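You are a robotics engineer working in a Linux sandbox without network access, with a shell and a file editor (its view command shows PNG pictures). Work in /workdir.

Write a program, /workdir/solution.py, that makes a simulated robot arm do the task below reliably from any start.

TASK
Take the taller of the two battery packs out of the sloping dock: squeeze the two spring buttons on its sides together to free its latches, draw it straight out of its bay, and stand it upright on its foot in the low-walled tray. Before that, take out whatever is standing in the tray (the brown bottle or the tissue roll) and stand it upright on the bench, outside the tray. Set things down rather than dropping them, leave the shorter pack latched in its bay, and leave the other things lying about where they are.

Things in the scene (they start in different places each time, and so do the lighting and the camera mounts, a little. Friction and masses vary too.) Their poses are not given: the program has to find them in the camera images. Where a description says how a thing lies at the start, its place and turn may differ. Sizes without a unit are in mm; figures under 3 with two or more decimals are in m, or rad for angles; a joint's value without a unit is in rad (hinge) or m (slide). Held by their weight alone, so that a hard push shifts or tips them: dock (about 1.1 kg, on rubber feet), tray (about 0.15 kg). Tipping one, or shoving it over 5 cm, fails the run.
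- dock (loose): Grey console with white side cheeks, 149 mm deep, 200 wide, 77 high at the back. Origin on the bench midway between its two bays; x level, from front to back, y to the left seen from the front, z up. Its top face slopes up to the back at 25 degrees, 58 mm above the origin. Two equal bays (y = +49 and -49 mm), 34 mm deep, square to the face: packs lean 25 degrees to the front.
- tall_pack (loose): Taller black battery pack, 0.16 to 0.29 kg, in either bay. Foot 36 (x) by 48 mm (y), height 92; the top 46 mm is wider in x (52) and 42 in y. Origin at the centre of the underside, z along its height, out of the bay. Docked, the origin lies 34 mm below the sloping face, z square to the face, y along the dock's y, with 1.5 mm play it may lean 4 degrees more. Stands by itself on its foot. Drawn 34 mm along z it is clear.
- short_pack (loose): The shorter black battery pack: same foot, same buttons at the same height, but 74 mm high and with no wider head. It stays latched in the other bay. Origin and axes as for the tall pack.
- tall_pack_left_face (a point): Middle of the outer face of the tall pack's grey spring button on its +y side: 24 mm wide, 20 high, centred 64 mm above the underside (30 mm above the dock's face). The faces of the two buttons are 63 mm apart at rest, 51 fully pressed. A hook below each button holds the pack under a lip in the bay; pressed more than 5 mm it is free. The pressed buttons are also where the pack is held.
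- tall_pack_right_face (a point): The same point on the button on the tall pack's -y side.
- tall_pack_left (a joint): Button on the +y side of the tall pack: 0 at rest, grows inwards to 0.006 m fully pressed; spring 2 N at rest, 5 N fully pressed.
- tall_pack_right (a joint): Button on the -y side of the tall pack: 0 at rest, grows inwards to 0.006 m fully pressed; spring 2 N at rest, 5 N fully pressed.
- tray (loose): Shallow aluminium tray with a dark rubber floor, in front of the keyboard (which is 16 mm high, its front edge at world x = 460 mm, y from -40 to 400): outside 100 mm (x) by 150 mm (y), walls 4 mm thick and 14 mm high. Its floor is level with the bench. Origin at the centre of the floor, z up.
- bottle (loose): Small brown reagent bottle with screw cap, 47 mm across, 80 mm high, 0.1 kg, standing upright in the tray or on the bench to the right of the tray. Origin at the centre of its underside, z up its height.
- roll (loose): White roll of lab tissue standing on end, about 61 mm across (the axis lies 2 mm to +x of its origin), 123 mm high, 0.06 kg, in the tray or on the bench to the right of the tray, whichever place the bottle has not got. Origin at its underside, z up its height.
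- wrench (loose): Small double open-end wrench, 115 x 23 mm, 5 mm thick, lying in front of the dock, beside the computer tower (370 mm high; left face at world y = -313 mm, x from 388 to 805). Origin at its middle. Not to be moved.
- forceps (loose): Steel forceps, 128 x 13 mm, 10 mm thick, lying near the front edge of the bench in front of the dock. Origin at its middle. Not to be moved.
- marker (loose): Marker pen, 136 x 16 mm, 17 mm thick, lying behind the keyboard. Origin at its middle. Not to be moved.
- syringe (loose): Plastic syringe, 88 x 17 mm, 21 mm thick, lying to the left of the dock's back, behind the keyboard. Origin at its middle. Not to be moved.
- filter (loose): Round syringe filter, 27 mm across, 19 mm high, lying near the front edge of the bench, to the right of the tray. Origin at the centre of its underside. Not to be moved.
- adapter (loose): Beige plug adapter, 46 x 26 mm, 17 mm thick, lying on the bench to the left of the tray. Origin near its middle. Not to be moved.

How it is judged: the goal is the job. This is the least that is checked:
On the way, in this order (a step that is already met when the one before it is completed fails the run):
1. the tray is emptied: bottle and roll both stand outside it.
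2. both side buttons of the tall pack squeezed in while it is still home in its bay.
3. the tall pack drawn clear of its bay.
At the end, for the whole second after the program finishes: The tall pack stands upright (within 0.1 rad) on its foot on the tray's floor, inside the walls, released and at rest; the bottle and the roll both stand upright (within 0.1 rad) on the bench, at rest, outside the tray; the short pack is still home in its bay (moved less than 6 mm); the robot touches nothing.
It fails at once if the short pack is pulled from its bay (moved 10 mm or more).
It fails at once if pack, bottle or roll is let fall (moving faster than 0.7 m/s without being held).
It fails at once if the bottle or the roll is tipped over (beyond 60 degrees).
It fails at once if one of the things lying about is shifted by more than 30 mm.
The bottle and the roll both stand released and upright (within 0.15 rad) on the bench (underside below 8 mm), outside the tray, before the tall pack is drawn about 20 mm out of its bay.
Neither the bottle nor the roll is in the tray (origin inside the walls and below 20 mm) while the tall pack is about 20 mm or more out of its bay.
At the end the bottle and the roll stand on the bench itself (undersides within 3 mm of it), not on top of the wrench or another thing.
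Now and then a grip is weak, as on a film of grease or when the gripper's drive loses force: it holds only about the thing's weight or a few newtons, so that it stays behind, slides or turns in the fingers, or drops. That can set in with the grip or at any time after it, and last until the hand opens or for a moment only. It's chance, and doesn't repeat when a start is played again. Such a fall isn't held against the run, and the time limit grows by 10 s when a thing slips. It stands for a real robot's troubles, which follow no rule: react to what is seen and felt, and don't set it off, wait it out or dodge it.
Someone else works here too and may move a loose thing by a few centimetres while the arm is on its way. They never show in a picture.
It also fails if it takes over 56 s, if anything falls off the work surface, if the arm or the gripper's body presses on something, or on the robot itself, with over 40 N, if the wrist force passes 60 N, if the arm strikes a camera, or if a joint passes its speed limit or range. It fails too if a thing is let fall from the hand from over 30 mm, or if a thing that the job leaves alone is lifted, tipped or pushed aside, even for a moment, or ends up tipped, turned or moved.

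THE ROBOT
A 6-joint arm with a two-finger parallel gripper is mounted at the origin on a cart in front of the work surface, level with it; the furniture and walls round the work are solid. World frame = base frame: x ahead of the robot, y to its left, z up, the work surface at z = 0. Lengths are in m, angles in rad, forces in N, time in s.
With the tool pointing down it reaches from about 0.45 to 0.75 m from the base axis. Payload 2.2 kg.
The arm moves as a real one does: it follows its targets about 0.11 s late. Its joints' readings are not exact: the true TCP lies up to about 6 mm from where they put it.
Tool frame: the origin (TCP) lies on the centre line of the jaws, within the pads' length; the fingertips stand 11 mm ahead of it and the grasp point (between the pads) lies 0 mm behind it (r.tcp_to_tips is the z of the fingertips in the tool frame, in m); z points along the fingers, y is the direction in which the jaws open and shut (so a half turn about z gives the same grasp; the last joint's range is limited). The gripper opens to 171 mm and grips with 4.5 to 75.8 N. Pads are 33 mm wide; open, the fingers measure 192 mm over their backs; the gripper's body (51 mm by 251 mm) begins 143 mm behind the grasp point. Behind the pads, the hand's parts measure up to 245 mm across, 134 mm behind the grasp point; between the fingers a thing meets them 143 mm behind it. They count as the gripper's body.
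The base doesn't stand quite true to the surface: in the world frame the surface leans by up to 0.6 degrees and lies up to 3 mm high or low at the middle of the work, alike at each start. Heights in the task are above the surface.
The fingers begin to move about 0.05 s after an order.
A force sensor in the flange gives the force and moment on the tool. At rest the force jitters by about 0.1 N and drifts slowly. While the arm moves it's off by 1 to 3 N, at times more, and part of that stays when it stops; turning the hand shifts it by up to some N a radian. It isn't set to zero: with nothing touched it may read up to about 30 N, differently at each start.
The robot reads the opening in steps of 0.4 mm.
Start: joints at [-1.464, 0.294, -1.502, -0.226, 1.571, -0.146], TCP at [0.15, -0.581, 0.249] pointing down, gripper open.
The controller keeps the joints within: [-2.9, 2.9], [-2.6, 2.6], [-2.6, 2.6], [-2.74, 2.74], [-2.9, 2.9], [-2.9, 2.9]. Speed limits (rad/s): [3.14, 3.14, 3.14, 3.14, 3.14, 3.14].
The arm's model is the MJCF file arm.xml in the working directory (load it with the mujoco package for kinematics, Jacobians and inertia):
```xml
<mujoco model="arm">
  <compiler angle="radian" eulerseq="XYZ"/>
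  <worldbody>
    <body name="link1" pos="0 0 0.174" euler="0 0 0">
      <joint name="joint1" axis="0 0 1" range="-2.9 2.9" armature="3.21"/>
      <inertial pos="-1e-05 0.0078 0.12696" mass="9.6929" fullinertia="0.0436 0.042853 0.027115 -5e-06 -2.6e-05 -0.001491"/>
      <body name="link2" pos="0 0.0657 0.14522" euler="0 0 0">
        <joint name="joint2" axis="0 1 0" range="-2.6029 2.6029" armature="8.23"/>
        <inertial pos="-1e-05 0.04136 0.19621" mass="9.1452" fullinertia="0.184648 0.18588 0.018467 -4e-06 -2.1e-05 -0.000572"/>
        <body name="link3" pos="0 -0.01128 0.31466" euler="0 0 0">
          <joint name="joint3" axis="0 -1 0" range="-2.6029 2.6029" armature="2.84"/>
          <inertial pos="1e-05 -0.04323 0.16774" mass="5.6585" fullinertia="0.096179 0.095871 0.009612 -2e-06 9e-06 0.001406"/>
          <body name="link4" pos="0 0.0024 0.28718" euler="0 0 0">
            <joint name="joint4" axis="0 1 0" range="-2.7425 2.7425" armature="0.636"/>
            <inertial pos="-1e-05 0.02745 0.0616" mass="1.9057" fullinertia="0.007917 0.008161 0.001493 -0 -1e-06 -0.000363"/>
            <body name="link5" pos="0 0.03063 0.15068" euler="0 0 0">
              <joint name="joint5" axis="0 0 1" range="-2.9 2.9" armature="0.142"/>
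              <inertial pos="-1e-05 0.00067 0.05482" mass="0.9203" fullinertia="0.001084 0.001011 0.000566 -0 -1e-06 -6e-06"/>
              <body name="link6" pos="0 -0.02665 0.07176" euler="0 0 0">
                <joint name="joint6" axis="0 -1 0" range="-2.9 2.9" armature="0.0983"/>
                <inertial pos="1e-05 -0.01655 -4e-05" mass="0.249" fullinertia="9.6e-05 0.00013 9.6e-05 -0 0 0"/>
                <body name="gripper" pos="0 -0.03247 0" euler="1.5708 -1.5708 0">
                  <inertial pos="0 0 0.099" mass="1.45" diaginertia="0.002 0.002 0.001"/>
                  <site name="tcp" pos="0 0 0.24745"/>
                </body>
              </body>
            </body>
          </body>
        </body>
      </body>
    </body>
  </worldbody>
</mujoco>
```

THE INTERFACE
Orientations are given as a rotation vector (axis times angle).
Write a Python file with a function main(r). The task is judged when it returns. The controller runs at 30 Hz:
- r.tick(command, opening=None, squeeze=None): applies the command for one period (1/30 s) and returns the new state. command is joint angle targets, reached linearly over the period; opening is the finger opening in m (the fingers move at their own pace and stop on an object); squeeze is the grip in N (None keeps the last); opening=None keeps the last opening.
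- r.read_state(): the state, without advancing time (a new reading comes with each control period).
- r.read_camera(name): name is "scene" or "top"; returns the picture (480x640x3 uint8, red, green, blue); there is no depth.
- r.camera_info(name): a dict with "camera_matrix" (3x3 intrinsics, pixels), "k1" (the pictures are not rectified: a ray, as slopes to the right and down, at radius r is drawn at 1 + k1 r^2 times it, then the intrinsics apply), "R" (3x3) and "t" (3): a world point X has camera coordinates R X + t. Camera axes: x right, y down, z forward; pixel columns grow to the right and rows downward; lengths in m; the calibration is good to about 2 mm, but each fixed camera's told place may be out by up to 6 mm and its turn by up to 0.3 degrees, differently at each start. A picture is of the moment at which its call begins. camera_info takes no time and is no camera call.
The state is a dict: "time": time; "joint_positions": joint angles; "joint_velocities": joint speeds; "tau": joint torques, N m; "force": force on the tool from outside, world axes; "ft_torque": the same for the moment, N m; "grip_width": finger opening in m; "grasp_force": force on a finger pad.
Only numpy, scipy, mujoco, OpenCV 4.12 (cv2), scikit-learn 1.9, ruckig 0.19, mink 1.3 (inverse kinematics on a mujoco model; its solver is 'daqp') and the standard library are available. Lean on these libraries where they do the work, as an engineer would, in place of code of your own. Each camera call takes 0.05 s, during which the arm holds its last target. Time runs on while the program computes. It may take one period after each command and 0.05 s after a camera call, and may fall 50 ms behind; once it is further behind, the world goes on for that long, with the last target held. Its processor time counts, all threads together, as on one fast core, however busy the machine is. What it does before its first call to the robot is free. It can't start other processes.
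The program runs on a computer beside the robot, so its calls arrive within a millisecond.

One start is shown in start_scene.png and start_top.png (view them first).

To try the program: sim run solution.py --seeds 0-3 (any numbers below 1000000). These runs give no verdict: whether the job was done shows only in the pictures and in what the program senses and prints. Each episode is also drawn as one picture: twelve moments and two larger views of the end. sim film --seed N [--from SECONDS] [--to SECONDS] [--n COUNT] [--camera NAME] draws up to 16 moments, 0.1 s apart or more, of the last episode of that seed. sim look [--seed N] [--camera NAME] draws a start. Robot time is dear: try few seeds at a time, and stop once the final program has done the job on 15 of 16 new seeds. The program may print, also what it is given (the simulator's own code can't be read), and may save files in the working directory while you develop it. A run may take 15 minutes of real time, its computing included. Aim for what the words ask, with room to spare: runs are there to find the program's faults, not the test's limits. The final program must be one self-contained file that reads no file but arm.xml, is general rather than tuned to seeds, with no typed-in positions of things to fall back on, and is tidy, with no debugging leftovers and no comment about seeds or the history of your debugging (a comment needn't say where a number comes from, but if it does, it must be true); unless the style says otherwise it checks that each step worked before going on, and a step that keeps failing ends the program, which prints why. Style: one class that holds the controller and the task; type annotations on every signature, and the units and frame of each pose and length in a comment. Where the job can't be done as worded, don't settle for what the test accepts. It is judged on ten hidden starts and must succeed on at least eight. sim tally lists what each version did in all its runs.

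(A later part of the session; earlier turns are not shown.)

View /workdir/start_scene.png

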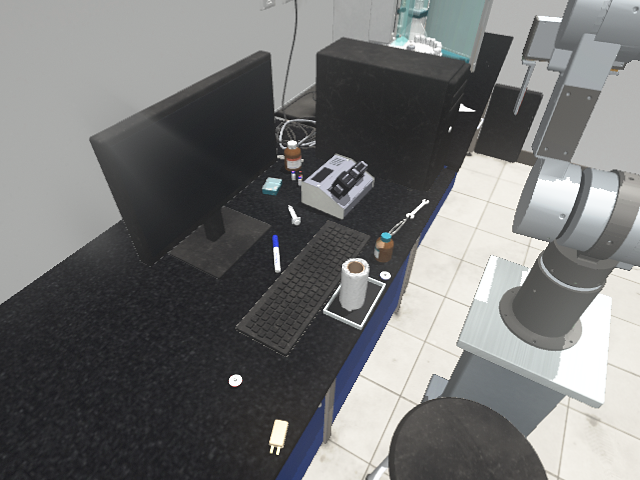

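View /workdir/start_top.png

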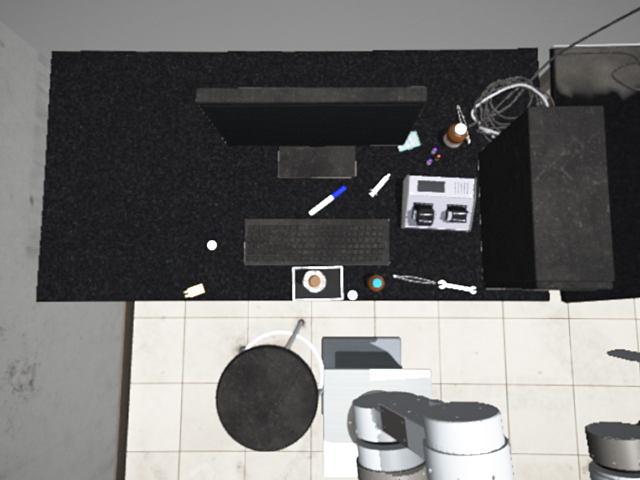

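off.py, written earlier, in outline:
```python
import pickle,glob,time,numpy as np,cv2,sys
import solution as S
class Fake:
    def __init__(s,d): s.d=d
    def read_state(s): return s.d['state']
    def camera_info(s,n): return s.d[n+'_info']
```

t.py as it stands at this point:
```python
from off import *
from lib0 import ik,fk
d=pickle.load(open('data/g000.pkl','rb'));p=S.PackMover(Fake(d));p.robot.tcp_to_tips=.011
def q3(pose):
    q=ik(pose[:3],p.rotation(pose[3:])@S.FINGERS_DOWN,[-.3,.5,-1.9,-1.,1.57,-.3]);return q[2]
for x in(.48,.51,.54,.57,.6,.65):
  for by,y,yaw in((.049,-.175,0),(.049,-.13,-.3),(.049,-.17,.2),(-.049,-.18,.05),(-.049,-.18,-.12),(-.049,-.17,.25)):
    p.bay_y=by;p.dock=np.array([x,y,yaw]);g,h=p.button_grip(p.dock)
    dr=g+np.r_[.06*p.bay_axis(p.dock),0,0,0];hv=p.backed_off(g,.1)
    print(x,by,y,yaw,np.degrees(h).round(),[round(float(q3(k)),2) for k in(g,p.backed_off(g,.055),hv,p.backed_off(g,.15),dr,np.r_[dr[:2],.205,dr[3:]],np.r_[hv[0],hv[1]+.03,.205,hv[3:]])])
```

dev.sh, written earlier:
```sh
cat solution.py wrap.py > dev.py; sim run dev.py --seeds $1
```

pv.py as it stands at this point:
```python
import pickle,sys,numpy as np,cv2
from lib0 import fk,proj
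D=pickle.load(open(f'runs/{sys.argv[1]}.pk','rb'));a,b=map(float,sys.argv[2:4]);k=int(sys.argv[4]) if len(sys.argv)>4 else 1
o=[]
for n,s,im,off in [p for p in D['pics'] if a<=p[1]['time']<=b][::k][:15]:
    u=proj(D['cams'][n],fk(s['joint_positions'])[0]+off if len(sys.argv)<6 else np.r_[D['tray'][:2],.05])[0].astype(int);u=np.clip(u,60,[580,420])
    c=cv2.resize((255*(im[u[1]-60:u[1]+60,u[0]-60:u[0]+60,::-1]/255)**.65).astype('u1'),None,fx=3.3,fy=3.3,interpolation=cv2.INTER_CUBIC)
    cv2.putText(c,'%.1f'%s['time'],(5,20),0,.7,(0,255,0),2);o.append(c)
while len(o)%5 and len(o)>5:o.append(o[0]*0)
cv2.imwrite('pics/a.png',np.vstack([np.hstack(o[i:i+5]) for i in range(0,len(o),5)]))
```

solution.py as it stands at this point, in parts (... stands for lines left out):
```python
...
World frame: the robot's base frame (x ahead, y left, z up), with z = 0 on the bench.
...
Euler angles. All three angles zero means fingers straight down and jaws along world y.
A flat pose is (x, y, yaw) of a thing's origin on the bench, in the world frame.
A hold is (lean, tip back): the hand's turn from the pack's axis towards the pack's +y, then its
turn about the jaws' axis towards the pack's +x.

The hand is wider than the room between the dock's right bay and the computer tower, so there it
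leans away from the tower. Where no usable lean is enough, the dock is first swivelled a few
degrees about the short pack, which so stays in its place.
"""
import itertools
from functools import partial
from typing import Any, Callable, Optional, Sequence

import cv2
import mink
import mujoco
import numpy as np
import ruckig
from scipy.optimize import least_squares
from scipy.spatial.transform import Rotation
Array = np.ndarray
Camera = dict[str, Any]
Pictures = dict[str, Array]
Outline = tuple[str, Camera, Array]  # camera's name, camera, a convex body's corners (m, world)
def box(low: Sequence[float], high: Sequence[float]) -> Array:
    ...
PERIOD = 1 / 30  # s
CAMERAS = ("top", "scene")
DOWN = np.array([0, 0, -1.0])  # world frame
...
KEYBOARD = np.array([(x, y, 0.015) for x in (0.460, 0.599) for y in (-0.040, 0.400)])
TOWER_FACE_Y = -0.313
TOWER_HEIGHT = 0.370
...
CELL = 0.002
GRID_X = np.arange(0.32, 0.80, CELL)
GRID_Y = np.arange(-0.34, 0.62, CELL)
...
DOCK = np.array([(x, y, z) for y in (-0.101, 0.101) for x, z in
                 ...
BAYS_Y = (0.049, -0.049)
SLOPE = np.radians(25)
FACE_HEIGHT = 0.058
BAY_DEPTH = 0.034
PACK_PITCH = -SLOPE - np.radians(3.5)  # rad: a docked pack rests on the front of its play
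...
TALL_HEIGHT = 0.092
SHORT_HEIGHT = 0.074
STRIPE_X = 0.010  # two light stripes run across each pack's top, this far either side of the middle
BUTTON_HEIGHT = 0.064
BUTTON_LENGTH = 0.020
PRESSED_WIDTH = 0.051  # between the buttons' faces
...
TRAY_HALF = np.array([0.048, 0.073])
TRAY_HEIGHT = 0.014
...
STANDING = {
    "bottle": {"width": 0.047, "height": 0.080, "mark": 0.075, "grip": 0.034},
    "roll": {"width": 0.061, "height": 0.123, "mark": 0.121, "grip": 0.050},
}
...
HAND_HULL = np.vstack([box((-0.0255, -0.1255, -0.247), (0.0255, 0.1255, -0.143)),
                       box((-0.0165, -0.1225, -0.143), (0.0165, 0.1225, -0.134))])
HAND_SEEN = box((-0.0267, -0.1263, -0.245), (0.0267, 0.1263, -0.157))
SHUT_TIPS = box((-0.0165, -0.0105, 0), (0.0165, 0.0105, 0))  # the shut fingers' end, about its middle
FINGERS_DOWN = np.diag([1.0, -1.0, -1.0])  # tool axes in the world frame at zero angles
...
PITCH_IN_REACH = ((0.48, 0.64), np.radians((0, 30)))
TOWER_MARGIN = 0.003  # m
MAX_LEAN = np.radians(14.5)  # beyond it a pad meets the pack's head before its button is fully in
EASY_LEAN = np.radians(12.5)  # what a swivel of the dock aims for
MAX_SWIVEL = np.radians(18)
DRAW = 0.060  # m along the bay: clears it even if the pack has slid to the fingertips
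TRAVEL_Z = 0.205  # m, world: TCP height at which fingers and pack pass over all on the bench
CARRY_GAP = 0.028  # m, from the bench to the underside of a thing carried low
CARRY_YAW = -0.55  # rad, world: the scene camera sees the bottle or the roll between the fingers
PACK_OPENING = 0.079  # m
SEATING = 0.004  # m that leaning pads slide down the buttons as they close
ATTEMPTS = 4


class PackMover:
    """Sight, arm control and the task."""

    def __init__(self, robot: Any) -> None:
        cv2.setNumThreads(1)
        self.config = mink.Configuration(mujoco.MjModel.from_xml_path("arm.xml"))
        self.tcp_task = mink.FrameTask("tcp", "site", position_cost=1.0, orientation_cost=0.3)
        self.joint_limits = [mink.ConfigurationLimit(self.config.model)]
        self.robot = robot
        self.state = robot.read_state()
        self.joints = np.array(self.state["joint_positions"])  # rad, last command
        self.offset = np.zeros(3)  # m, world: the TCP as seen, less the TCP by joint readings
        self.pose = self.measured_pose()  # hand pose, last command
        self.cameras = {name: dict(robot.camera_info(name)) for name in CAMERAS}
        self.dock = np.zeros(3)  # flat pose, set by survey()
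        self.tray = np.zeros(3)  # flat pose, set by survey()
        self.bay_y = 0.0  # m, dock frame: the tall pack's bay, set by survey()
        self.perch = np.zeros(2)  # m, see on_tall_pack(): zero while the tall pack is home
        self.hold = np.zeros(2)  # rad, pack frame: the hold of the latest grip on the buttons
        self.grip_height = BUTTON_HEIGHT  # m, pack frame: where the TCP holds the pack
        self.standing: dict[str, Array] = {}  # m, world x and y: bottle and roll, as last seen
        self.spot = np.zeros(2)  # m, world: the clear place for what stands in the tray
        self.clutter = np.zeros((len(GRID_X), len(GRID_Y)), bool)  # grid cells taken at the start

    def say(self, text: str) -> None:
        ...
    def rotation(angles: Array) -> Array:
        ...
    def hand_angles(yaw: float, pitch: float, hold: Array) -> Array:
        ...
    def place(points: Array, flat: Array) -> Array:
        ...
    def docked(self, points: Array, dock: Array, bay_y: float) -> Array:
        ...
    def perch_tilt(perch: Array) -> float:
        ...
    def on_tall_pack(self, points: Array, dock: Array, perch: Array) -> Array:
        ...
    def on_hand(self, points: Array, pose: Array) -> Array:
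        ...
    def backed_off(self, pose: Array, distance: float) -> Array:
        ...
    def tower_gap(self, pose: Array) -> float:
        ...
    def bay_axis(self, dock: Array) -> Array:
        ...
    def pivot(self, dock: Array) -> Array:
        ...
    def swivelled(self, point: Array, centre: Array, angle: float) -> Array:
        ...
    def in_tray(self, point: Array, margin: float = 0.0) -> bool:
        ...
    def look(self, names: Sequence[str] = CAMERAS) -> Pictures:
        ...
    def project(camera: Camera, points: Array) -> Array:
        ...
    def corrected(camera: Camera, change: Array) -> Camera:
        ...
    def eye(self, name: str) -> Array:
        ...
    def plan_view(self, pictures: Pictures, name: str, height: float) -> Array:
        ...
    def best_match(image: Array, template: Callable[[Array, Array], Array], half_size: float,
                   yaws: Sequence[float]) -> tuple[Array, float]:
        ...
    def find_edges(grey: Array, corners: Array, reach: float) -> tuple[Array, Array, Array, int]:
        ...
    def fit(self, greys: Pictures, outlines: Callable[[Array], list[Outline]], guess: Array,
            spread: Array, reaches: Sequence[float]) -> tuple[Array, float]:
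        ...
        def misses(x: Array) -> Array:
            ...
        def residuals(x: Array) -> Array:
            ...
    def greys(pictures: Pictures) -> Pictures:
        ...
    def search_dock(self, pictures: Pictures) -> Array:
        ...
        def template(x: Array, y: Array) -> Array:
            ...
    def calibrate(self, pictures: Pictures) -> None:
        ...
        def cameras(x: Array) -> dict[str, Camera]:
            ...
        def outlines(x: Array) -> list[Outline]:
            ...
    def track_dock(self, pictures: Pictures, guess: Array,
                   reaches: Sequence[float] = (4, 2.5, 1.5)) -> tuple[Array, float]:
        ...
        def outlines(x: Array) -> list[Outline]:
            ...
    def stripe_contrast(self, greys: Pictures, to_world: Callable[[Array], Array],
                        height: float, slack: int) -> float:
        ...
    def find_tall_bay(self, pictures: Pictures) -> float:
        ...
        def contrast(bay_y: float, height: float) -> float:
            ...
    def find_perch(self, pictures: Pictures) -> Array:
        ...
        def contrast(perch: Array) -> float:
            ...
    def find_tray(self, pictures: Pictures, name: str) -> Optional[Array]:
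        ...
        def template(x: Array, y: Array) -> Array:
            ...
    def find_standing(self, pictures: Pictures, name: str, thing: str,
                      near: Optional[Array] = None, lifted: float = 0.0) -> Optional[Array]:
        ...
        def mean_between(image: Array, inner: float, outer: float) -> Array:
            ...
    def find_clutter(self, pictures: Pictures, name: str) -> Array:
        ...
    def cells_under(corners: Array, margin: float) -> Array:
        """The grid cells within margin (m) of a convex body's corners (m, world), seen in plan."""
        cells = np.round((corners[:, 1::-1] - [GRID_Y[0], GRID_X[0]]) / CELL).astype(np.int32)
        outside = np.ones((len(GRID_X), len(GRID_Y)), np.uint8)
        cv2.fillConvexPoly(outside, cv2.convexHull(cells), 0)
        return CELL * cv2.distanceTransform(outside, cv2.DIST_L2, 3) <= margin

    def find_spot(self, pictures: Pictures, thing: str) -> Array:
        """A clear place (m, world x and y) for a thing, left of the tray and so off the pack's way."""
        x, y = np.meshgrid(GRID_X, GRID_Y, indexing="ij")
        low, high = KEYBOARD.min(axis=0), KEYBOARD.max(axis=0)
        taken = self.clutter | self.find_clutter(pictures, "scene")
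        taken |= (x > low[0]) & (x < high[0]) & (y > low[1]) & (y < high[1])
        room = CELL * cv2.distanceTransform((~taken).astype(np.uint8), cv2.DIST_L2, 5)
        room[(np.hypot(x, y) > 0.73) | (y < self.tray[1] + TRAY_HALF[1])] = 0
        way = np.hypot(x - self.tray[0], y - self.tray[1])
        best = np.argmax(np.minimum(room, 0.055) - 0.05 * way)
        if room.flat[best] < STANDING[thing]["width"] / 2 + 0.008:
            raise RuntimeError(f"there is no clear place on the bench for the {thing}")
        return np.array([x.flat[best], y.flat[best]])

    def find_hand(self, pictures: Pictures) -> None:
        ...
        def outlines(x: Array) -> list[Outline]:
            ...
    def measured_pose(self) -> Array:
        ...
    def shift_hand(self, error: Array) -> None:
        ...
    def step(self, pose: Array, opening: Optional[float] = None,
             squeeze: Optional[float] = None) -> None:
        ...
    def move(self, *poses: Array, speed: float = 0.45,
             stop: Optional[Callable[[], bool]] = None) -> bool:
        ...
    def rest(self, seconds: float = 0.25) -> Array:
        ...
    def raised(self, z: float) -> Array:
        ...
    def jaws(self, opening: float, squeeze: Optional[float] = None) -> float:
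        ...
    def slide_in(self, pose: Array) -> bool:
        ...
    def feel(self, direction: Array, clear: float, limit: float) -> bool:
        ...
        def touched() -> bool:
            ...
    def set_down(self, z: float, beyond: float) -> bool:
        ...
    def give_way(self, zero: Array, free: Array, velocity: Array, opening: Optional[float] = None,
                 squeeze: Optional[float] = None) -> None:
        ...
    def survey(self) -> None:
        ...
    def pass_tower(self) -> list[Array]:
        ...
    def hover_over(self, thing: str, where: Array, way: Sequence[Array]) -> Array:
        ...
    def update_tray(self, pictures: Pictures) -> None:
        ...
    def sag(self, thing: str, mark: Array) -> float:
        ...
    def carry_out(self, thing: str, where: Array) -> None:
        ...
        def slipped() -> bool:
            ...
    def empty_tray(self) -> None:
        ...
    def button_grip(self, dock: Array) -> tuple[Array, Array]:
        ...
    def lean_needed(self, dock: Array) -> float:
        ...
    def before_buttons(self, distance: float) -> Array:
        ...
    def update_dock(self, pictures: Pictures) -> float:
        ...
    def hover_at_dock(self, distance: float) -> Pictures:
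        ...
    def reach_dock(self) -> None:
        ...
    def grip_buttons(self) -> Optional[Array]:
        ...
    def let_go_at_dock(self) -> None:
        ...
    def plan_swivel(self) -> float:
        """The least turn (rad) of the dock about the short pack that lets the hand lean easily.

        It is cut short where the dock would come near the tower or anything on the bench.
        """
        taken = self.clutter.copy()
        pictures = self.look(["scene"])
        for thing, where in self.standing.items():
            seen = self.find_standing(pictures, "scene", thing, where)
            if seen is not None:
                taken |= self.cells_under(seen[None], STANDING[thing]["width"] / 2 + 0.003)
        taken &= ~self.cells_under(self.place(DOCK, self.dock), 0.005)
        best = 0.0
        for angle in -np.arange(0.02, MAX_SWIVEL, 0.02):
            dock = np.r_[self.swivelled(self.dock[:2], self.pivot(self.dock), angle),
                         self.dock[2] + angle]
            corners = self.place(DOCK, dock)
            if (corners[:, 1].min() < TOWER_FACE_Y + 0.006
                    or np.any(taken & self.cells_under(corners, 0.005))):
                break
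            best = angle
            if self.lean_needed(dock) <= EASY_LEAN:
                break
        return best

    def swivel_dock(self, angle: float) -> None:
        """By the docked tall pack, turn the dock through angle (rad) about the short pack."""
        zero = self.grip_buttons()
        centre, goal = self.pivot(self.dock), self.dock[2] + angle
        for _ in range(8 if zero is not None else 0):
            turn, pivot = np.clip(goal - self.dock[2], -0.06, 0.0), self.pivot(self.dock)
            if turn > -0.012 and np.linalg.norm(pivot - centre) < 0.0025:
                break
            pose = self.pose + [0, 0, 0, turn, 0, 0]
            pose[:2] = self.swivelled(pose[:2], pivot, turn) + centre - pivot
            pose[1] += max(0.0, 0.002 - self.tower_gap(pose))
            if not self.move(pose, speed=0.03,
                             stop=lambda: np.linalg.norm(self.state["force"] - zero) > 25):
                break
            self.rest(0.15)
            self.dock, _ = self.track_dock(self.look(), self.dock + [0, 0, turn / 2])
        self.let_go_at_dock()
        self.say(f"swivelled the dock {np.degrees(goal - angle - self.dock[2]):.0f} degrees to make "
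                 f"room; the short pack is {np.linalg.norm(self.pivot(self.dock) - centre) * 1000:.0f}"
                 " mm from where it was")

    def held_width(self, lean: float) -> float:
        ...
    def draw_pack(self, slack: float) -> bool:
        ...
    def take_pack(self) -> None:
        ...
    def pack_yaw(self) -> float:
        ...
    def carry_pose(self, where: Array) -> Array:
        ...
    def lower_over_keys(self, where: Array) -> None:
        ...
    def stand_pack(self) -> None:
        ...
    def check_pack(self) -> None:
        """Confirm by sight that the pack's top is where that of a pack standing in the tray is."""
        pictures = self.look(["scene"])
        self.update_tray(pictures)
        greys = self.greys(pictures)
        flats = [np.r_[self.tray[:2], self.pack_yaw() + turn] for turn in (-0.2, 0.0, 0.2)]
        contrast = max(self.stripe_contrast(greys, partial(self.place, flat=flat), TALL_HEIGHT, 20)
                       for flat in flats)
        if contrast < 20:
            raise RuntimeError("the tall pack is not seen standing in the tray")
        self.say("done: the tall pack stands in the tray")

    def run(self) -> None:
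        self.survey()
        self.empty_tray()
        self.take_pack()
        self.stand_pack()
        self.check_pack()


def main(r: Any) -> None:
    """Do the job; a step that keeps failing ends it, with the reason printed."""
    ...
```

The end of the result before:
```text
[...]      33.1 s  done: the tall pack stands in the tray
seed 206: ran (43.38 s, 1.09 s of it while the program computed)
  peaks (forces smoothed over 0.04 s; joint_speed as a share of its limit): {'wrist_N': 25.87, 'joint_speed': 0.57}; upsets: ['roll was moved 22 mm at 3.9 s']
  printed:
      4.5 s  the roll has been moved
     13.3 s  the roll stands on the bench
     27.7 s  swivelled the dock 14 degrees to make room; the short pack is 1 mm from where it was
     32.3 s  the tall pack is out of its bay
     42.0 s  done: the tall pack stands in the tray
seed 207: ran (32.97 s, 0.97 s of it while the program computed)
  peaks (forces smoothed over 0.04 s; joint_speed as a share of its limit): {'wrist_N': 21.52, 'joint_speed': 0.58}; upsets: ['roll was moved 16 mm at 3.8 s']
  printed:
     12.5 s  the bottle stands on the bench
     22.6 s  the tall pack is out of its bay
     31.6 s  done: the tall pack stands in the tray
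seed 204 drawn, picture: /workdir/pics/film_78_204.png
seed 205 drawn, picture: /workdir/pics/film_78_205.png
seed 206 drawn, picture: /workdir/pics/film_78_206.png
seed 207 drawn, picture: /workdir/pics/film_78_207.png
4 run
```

```bash
cd /workdir; cat > ends.py <<'E'
import cv2,sys,glob,os,numpy as np
o=[]
for s in sys.argv[1:]:
    im=cv2.imread(max(glob.glob(f'pics/film_*_{s}.png'),key=os.path.getmtime))
    c=np.hstack([im[820:970,150:470],im[800:1080,770:1040][::1][:,:]  if 0 else cv2.resize(im[800:1080,760:1040],(150,150),interpolation=cv2.INTER_AREA)])
    a=cv2.resize(im[810:970,150:470],None,fx=1.9,fy=1.9,interpolation=cv2.INTER_CUBIC);b=cv2.resize(im[800:1090,760:1050],(a.shape[0],)*2,interpolation=cv2.INTER_CUBIC)
    c=(255*(np.hstack([a,b])/255)**.6).astype('u1');cv2.putText(c,s,(5,25),0,.9,(0,255,0),2);o.append(c)
cv2.imwrite('pics/a.png',np.vstack([np.hstack(o[i:i+2]) for i in range(0,len(o),2)]))
E
python ends.py 200 201 202 203 204 205 206 207; sim film --seed 206 --from 18 --to 33 --n 16 --camera top
```

View /workdir/pics/a.png

```text
picture: /workdir/pics/part_0_206.png
```

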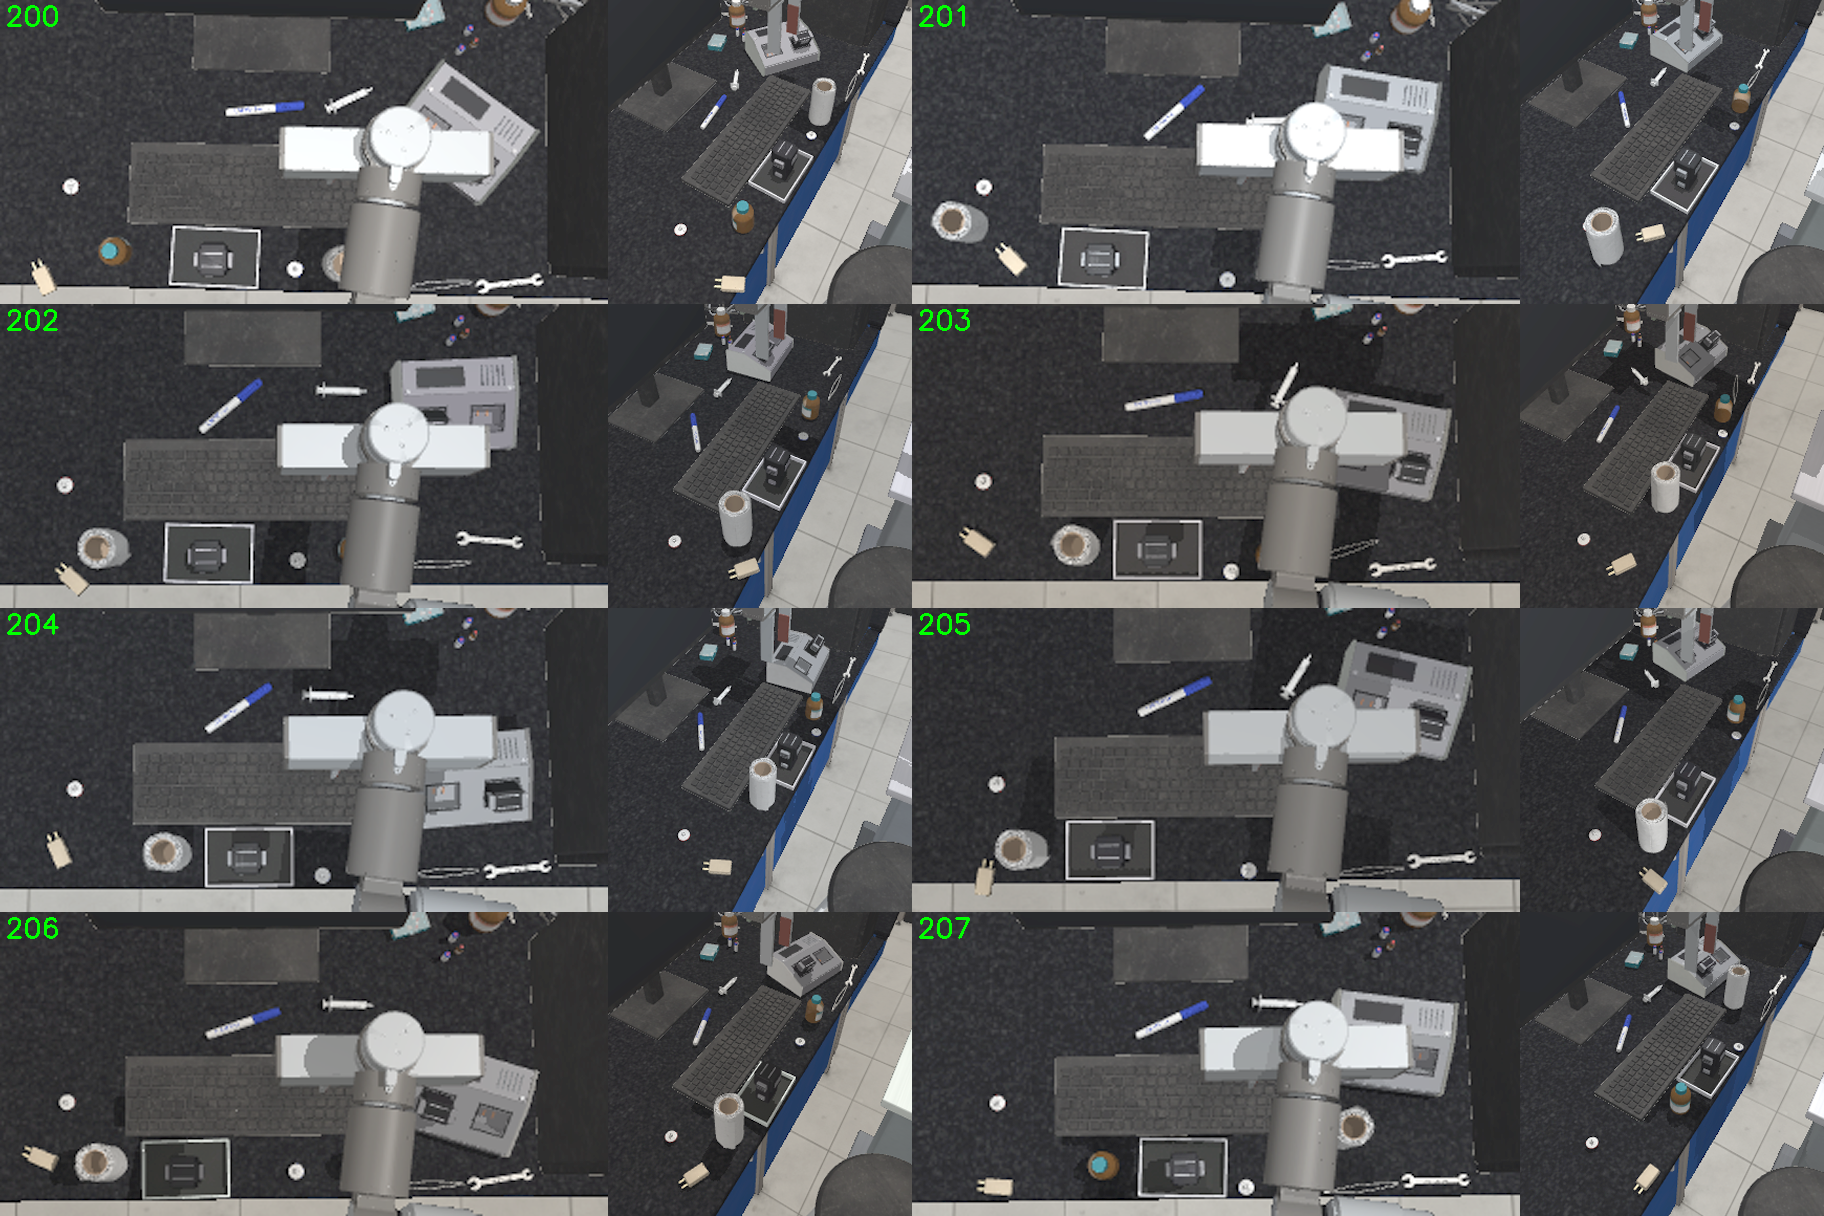

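View /workdir/pics/part_0_206.png

```bash
cd /workdir; sim run solution.py --seeds 208-211 | grep -v drawn; sim run solution.py --seeds 212-215 | grep -v drawn; python ends.py 208 209 210 211 212 213 214 215
```

View /workdir/pics/a.png

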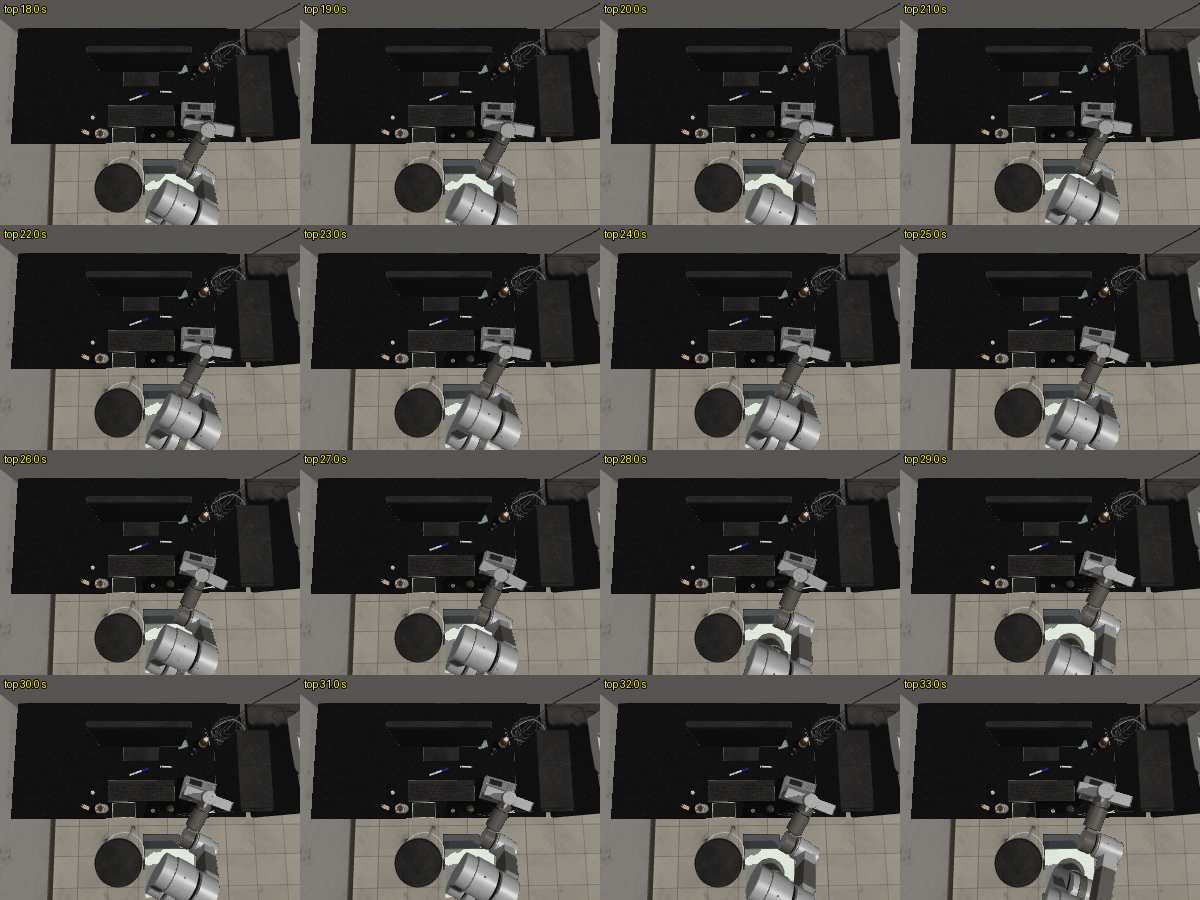

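```text
seed 208: ran (41.93 s, 0.94 s of it while the program computed)
  peaks (forces smoothed over 0.04 s; joint_speed as a share of its limit): {'wrist_N': 23.6, 'joint_speed': 0.57}
  printed:
     12.7 s  the roll stands on the bench
     26.1 s  swivelled the dock 8 degrees to make room; the short pack is 2 mm from where it was
     30.7 s  the tall pack is out of its bay
     40.5 s  done: the tall pack stands in the tray
seed 209: ran (34.97 s, 1.82 s of it while the program computed)
  peaks (forces smoothed over 0.04 s; joint_speed as a share of its limit): {'wrist_N': 10.31, 'joint_speed': 0.56}
  printed:
     12.6 s  the bottle stands on the bench
     23.7 s  the tall pack is out of its bay
     33.6 s  done: the tall pack stands in the tray
seed 210: ran (42.53 s, 1.1 s of it while the program computed)
  peaks (forces smoothed over 0.04 s; joint_speed as a share of its limit): {'wrist_N': 18.35, 'joint_speed': 0.55}; upsets: ['roll was moved 23 mm at 3.8 s']
  printed:
      4.5 s  the roll has been moved
     13.4 s  the roll stands on the bench
     26.9 s  swivelled the dock 12 degrees to make room; the short pack is 1 mm from where it was
     31.5 s  the tall pack is out of its bay
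     41.2 s  done: the tall pack stands in the tray
seed 211: ran (32.8 s, 1.02 s of it while the program computed)
  peaks (forces smoothed over 0.04 s; joint_speed as a share of its limit): {'wrist_N': 6.5, 'joint_speed': 0.58}; upsets: ['roll was moved 22 mm at 15.1 s']
  printed:
     12.0 s  the bottle stands on the bench
     22.3 s  the tall pack is out of its bay
     31.4 s  done: the tall pack stands in the tray
4 run
seed 212: ran (33.02 s, 1.03 s of it while the program computed)
  peaks (forces smoothed over 0.04 s; joint_speed as a share of its limit): {'wrist_N': 16.26, 'joint_speed': 0.58}
  printed:
     12.6 s  the roll stands on the bench
     22.5 s  the tall pack is out of its bay
     31.6 s  done: the tall pack stands in the tray
seed 213: ran (33.17 s, 1.46 s of it while the program computed)
  peaks (forces smoothed over 0.04 s; joint_speed as a share of its limit): {'wrist_N': 12.08, 'joint_speed': 0.65}
  printed:
     12.5 s  the roll stands on the bench
     22.8 s  the tall pack is out of its bay
     31.8 s  done: the tall pack stands in the tray
seed 214: ran (33.84 s, 1.48 s of it while the program computed)
  peaks (forces smoothed over 0.04 s; joint_speed as a share of its limit): {'wrist_N': 26.89, 'joint_speed': 0.56}; upsets: ['roll was moved 24 mm at 3.7 s']
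  printed:
     12.1 s  the bottle stands on the bench
     23.1 s  the tall pack is out of its bay
     32.5 s  done: the tall pack stands in the tray
seed 215: ran (33.67 s, 1.03 s of it while the program computed)
  peaks (forces smoothed over 0.04 s; joint_speed as a share of its limit): {'wrist_N': 12.48, 'joint_speed': 0.61}; upsets: ['roll was moved 25 mm at 13.9 s']
  printed:
     12.3 s  the bottle stands on the bench
     22.5 s  the tall pack is out of its bay
     32.2 s  done: the tall pack stands in the tray
4 run
```

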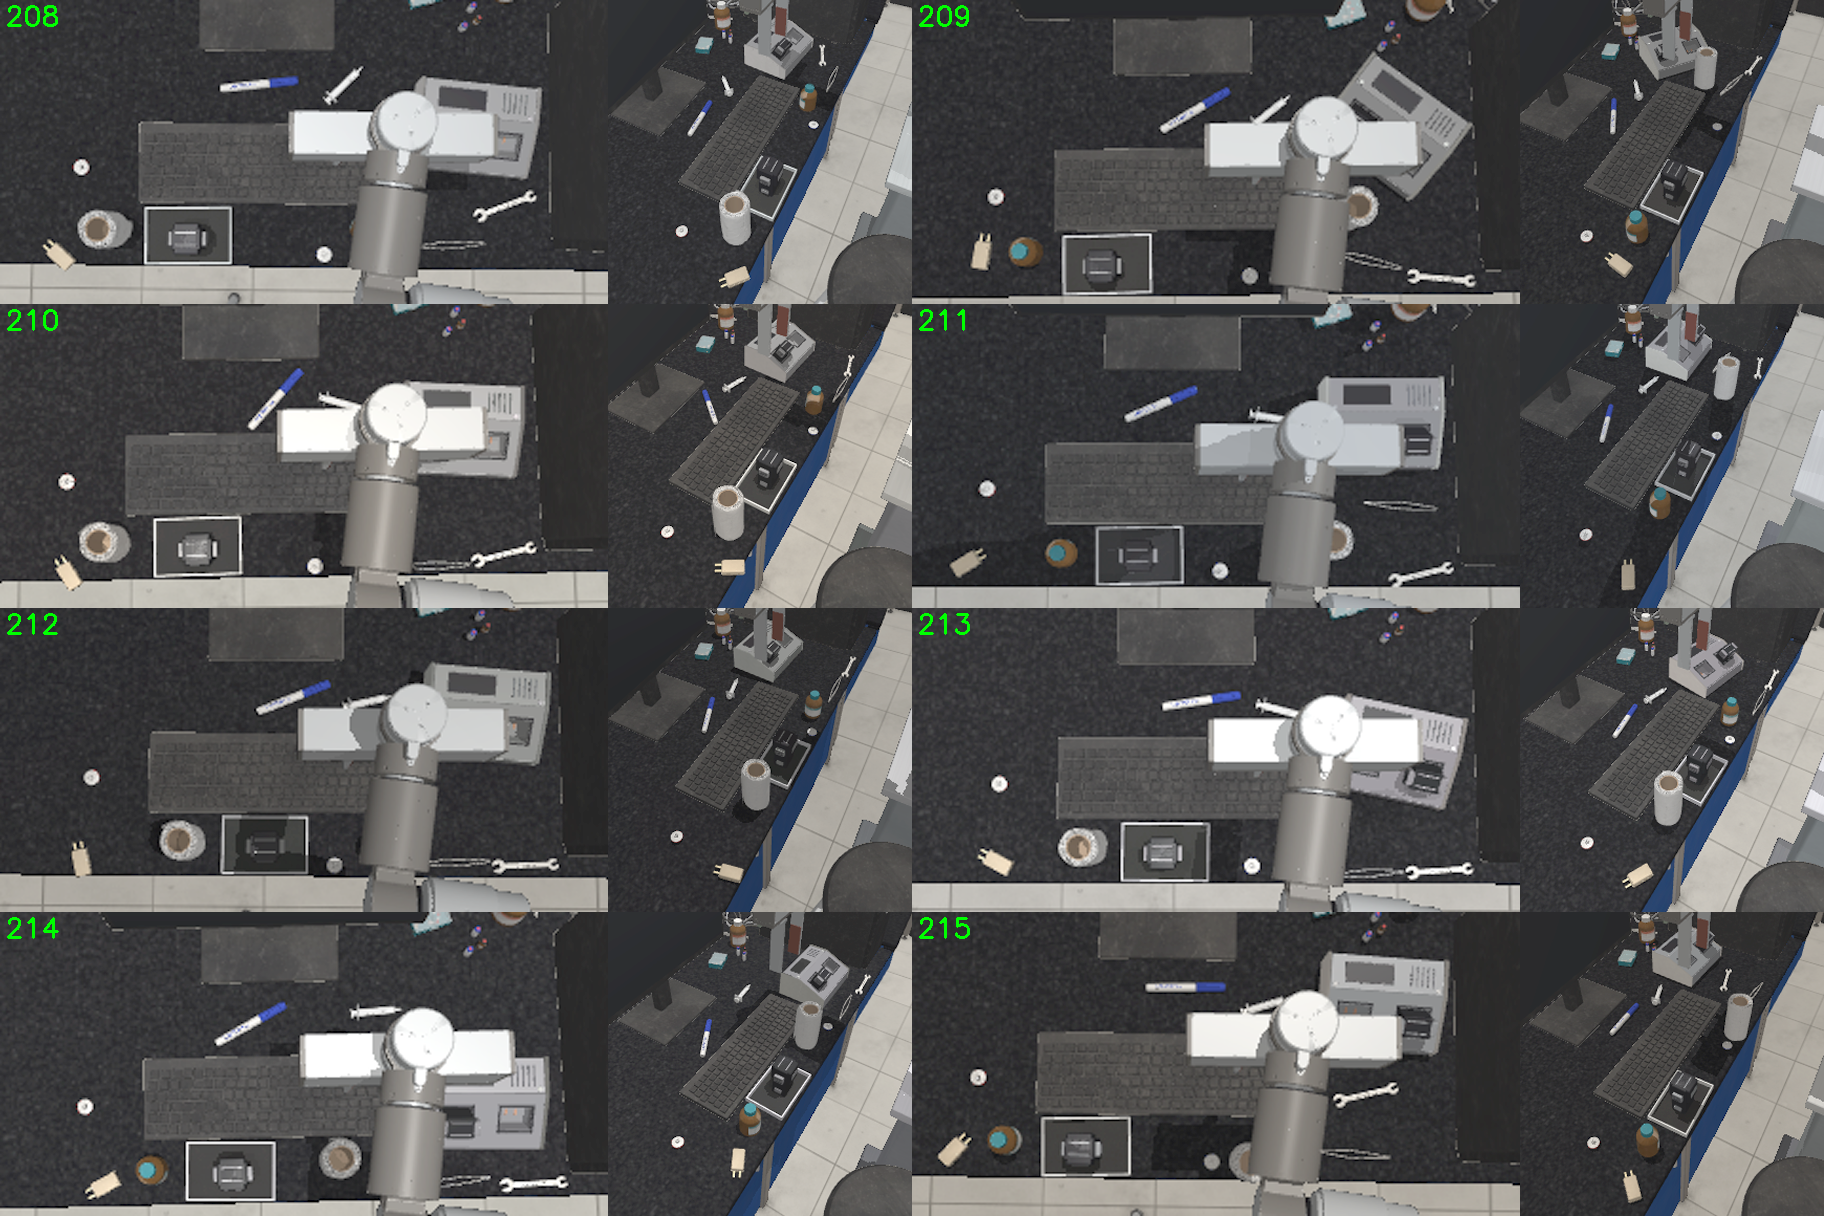

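```bash
cd /workdir; for s in 201 206 208 210; do p=$(sim look --seed $s --camera top | sed 's/.*: //'); cp $p pics/st_$s.png; done; python - <<'E'
import cv2,glob,os,numpy as np,ast
o=[]
for s in (201,206,208,210):
    e=cv2.imread(max(glob.glob(f'pics/film_*_{s}.png'),key=os.path.getmtime))[675:1125,:600];a=cv2.resize(cv2.imread(f'pics/st_{s}.png'),(600,450),interpolation=cv2.INTER_AREA)
    g=lambda i:np.clip(i.mean(2)/np.percentile(i[140:290,150:470].mean(2),97)*255,0,255).astype('u1')
    c=cv2.resize(np.dstack([g(e),g(e),g(a)])[140:300,140:470],None,fx=2.8,fy=2.8,interpolation=cv2.INTER_CUBIC);cv2.putText(c,str(s),(5,25),0,.9,(0,255,0),2);o.append(c)
cv2.imwrite('pics/a.png',np.vstack([np.hstack(o[:2]),np.hstack(o[2:])]))
t=ast.parse(open('solution.py').read())
print('classes',[n.name for n in ast.walk(t) if isinstance(n,ast.ClassDef)],'unannotated',[n.name for n in ast.walk(t) if isinstance(n,ast.FunctionDef) and (n.returns is None or any(a.annotation is None and a.arg!='self' for a in n.args.args))])
E
grep -n -i -e seed -e debug -e pickle -e "open(" -e "print(" solution.py; sim tally solution.py | tail -8
```

View /workdir/pics/a.png

```text
classes ['PackMover'] unannotated []
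124:        print(f"{self.state['time']:5.1f} s  {text}")
version 13, dev.py: 1 runs, on seeds 14; peak wrist force 24 N, highest fall 1 mm, largest shift of a thing to be left alone 0 mm
version 14, dev2.py: 24 runs, on seeds 100-123; peak wrist force 0 N, highest fall 0 mm, largest shift of a thing to be left alone 0 mm
version 15, dev.py: 2 runs, on seeds 102,123; peak wrist force 22 N, highest fall 0 mm, largest shift of a thing to be left alone 8 mm
version 16, dev.py: 2 runs, on seeds 107,113; peak wrist force 7 N, highest fall 0 mm, largest shift of a thing to be left alone 0 mm
version 17, dev.py: 2 runs, on seeds 102,121; peak wrist force 31 N, highest fall 0 mm, largest shift of a thing to be left alone 13 mm
version 18, dev.py: 2 runs, on seeds 107,113; peak wrist force 22 N, highest fall 2 mm, largest shift of a thing to be left alone 4 mm
version 19, dev.py: 2 runs, on seeds 107,113; peak wrist force 22 N, highest fall 2 mm, largest shift of a thing to be left alone 4 mm
version 20, solution.py as it stands: 16 runs, on seeds 200-215; peak wrist force 27 N, highest fall 0 mm, largest shift of a thing to be left alone 14 mm
```

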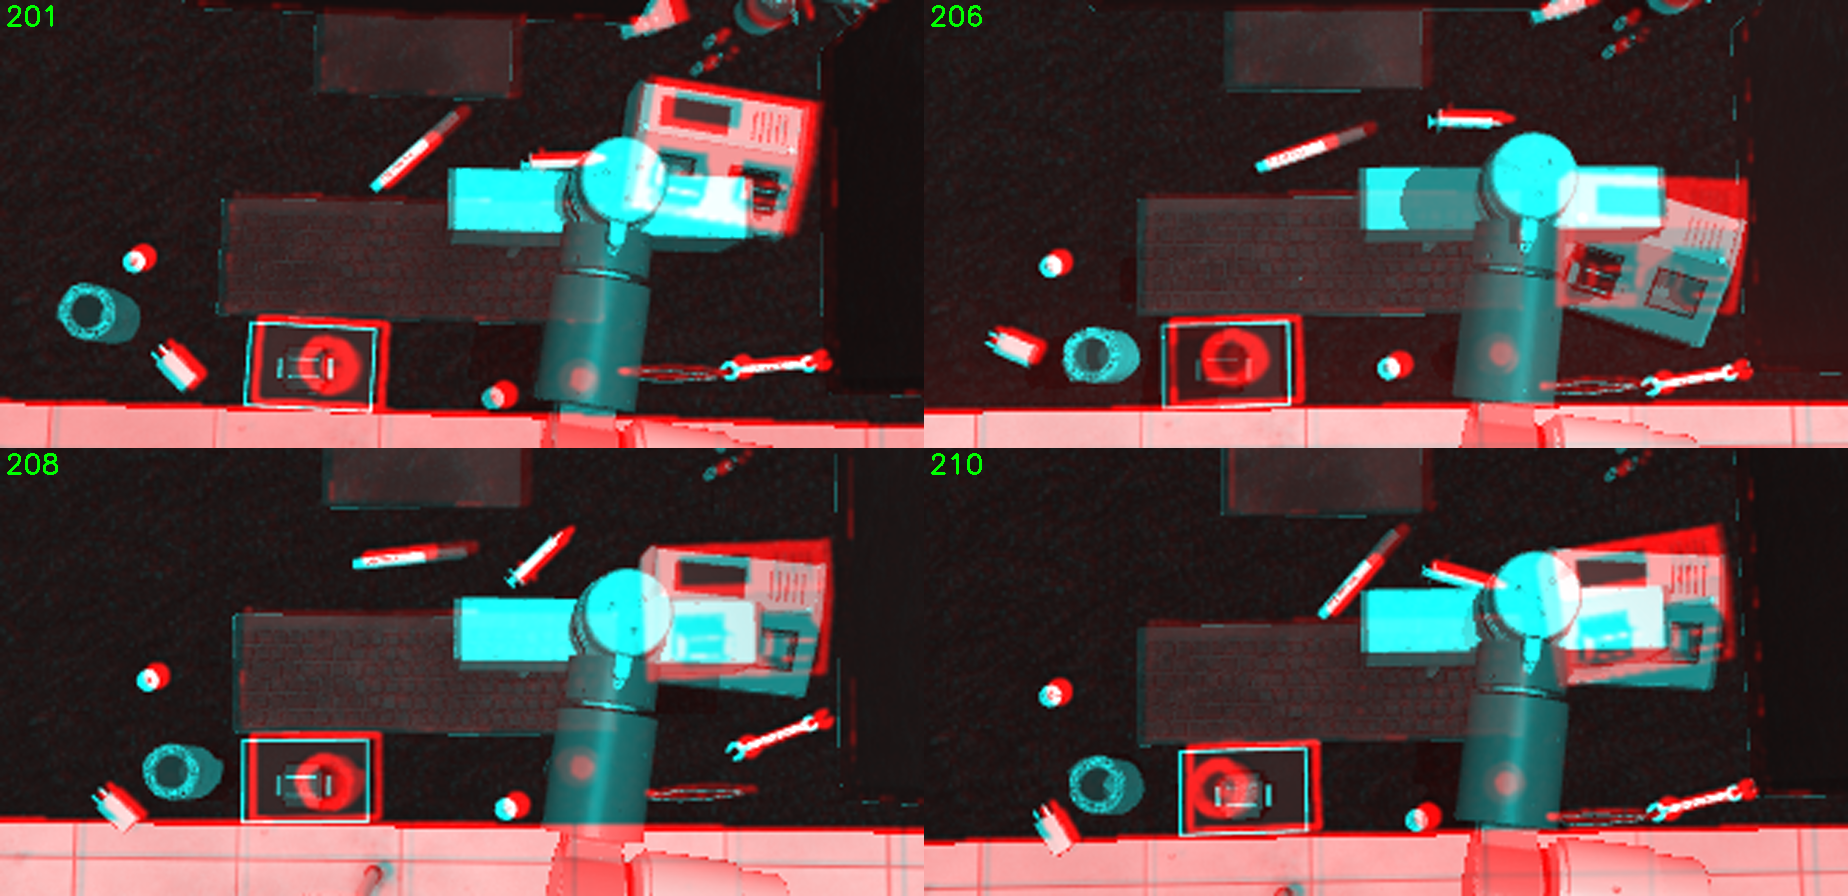

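```bash
cd /workdir; cp solution.py v20.py; python - <<'E'
s=open('solution.py').read()
def rep(a,b):
    global s
    assert s.count(a)==1,(a,s.count(a)); s=s.replace(a,b)
rep("degrees about the short pack, which so stays in its place.","degrees about the short pack, which so stays in its place, and is turned back at the end.")
rep("ATTEMPTS = 4\n","FULL_OPENING = 0.171  # m\nLATEST_RESTORE = 46.0  # s: any later, turning the dock back could run past the time limit\nATTEMPTS = 4\n")
rep("        self.tray = np.zeros(3)","        self.dock_home: Optional[Array] = None  # its flat pose before any swivel\n        self.tray = np.zeros(3)")
a=s.index("        taken = self.clutter.copy()");b=s.index("        taken &= ~self.cells_under(self.place(DOCK, self.dock)")
s=s[:a]+"        taken = self.clutter | self.find_tall_things(self.look([\"scene\"]))\n"+s[b:]
rep('''    def find_spot''','''    def find_tall_things(self, pictures: Pictures) -> Array:
        """The grid cells on which bottle and roll stand; one that is hidden counts where last seen."""
        taken = np.zeros_like(self.clutter)
        for thing, where in self.standing.items():
            seen = self.find_standing(pictures, "scene", thing, where)
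            self.standing[thing] = where = where if seen is None else seen
            taken |= self.cells_under(where[None], STANDING[thing]["width"] / 2 + 0.003)
        return taken

    def find_spot''')
rep('''        centre, goal = self.pivot(self.dock), self.dock[2] + angle
''','''        if self.dock_home is None:
            self.dock_home = self.dock
        centre, goal = self.pivot(self.dock), self.dock[2] + angle
''')
rep('''        self.say("done: the tall pack stands in the tray")
''','''        self.say("the tall pack stands in the tray")

    def dock_grip(self, dock: Array, y: float) -> Array:
        """The hand pose across the front and back of a dock at a flat pose, at y (m, dock frame)."""
        middle = (DOCK[:, 0].min() + DOCK[:, 0].max()) / 2
        return np.r_[self.place(np.array([middle, y, 0.029]), dock), dock[2] - np.pi / 2, 0, 0]

    def find_dock_grip(self, home: Array) -> float:
        """Where (y in m, dock frame) there is room to grip the dock, as it is and at flat pose home.

        In front of the dock only bottle and roll are tall enough to meet a finger.
        """
        tall = self.find_tall_things(self.look(["scene"]))
        finger = box((-0.0165, 0.074, 0), (0.0165, FULL_OPENING / 2 + 0.011, 0))  # m, tool frame
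        for y in np.arange(-0.06, 0.06, 0.01):
            poses = [self.dock_grip(dock, y) for dock in (self.dock, home)]
            front, back = (self.cells_under(np.vstack([self.on_hand(finger * [1, side, 1], pose)
                                                       for pose in poses]), 0.005) for side in (1, -1))
            if (min(map(self.tower_gap, poses)) > 0.012
                    and not np.any(front & tall) and not np.any(back & self.clutter)):
                return float(y)
        raise RuntimeError("there is no room for the fingers to turn the dock back")

    def restore_dock(self, home: Array) -> None:
        """Put the swivelled dock back at flat pose home."""
        if self.state["time"] > LATEST_RESTORE:
            raise RuntimeError("there is no time left to turn the dock back")
        y = self.find_dock_grip(home)
        self.step(self.pose, FULL_OPENING, 30.0)
        grip = self.dock_grip(self.dock, y)
        clear_z = 0.14  # m, world: TCP height at which the fingertips pass over the short pack
        # The hand finishes its quarter turn well left of the tower.
        self.move(np.r_[self.pose[0], -0.11, TRAVEL_Z, grip[3:]], np.r_[grip[:2], clear_z, grip[3:]])
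        self.rest(0.1)
        self.update_dock(self.look())
        if (self.slide_in(self.dock_grip(self.dock, y))
                and abs(self.jaws(0.0) - np.ptp(DOCK[:, 0])) < 0.008):
            zero = self.rest(0.1)
            for _ in range(3):
                self.dock, _ = self.track_dock(self.look(), self.dock)
                if np.all(np.abs(home - self.dock) < [0.001, 0.001, 0.01]):
                    break
                change = self.dock_grip(home, y) - self.dock_grip(self.dock, y)
                if not self.move(self.pose + change, speed=0.05,
                                 stop=lambda: np.linalg.norm(self.state["force"] - zero) > 30):
                    break
                self.dock = home
                self.rest(0.15)
        self.jaws(FULL_OPENING)
        self.move(self.raised(clear_z), speed=0.25)
        self.update_dock(self.look())
        shift, turn = np.linalg.norm(self.dock[:2] - home[:2]), abs(self.dock[2] - home[2])
        if shift > 0.005 or turn > 0.04:
            raise RuntimeError("the dock could not be turned back")
        self.say(f"the dock is back to within {shift * 1000:.1f} mm and {np.degrees(turn):.1f} degrees")
''')
rep("        self.check_pack()\n","        self.check_pack()\n        if self.dock_home is not None:\n            self.restore_dock(self.dock_home)\n        self.say(\"done\")\n")
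open('solution.py','w').write(s)
E
cat > t.py <<'E'
from off import *
for f in sorted(glob.glob('data*/*.pkl')):
    p=S.PackMover(Fake(pickle.load(open(f,'rb'))));p.robot.tcp_to_tips=.011;p.survey();p.bay_y=-.049
    l=p.lean_needed(p.dock)
    if l<=S.MAX_LEAN: continue
    a=p.plan_swivel();home=p.dock;p.dock=np.r_[p.swivelled(p.dock[:2],p.pivot(p.dock),a),p.dock[2]+a]
    try: y=round(p.find_dock_grip(home),2)
    except RuntimeError as e: y=e
    print(home*[1e3,1e3,57.3],np.degrees([l,a,p.lean_needed(p.dock)]),y)
print(p.on_hand(np.array([0,.08,0]),p.dock_grip(p.dock,0))-p.dock_grip(p.dock,0)[:3],'must point to the front (-x)')
E
OMP_NUM_THREADS=1 python t.py; sh dev.sh 2,206
```

```text
[ 599.7 -179.2   -0.3] [15.5 -6.9 12. ] -0.06
[ 637.4 -183.3   -0.7] [16.5 -8.  12. ] -0.06
[ 614.5 -189.5    5.4] [ 23.2 -16.   12.5] -0.06
[ 624.4 -175.     6.5] [19.5 -9.2 12.5] -0.06
[ 632.4 -177.6    8.2] [ 21.5 -12.6  12.2] -0.06
[ 626.  -173.5   12.5] [ 23.2 -13.8  12.5] -0.06
[ 611.2 -175.     2.6] [16.2 -5.7 12.5] -0.06
[ 624.4 -189.1   -2.9] [17.5 -8.  12.5] -0.06
[ 637.  -169.    11.8] [ 21.5 -11.5  12. ] -0.06
[ 603.1 -193.    -3.4] [18.5 -5.7 15.2] -0.06
[ 516.  -177.2    3. ] [ 16.8 -13.8  12.2] -0.06
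[ 521.6 -177.5    1.1] [ 16.2 -11.5  12.2] -0.06
[ 610.9 -169.1    7.7] [18.5 -6.9 12.5] -0.06
[ 602.3 -191.6    2.9] [ 21.8 -16.   12.2] -0.05
[ 611.1 -167.6   14.7] [ 23.  -13.8  12. ] -0.06
[ 627.6 -167.3    8.6] [18.5 -8.  11.8] -0.06
[ 597.5 -171.7    6.3] [18.  -6.9 12.5] -0.06
[ 587.2 -195.6    1.4] [22.  -9.2 17. ] -0.06
[ 586.2 -179.1    1.8] [16.8 -9.2 12. ] -0.06
[-0.1  0.   0. ] must point to the front (-x)
seed 2: ran (49.34 s, 1.24 s of it while the program computed)
  peaks (forces smoothed over 0.04 s; joint_speed as a share of its limit): {'wrist_N': 22.82, 'joint_speed': 0.57}; upsets: ['roll was moved 19 mm at 33.3 s']
  printed:
     12.5 s  the bottle stands on the bench
       grip [23.  0.] 58.6
     26.6 s  swivelled the dock 16 degrees to make room; the short pack is 2 mm from where it was
       grip [13.2  2.2] 54.1
     31.3 s  the tall pack is out of its bay
     40.7 s  the tall pack stands in the tray
     48.0 s  the dock is back to within 1.2 mm and 0.1 degrees
     48.0 s  done
    log 52532
seed 206: ran (51.22 s, 0.92 s of it while the program computed)
  peaks (forces smoothed over 0.04 s; joint_speed as a share of its limit): {'wrist_N': 25.88, 'joint_speed': 0.57}; upsets: ['roll was moved 22 mm at 3.8 s']
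  printed:
      4.4 s  the roll has been moved
     13.2 s  the roll stands on the bench
       grip [17.2 17. ] 55.9
     27.5 s  swivelled the dock 14 degrees to make room; the short pack is 1 mm from where it was
       grip [12.5 21.6] 53.7
     32.1 s  the tall pack is out of its bay
     41.8 s  the tall pack stands in the tray
     49.9 s  the dock is back to within 1.0 mm and 0.3 degrees
     49.9 s  done
    log 54609
seed 2 drawn, picture: /workdir/pics/film_88_2.png
seed 206 drawn, picture: /workdir/pics/film_88_206.png
2 run
```

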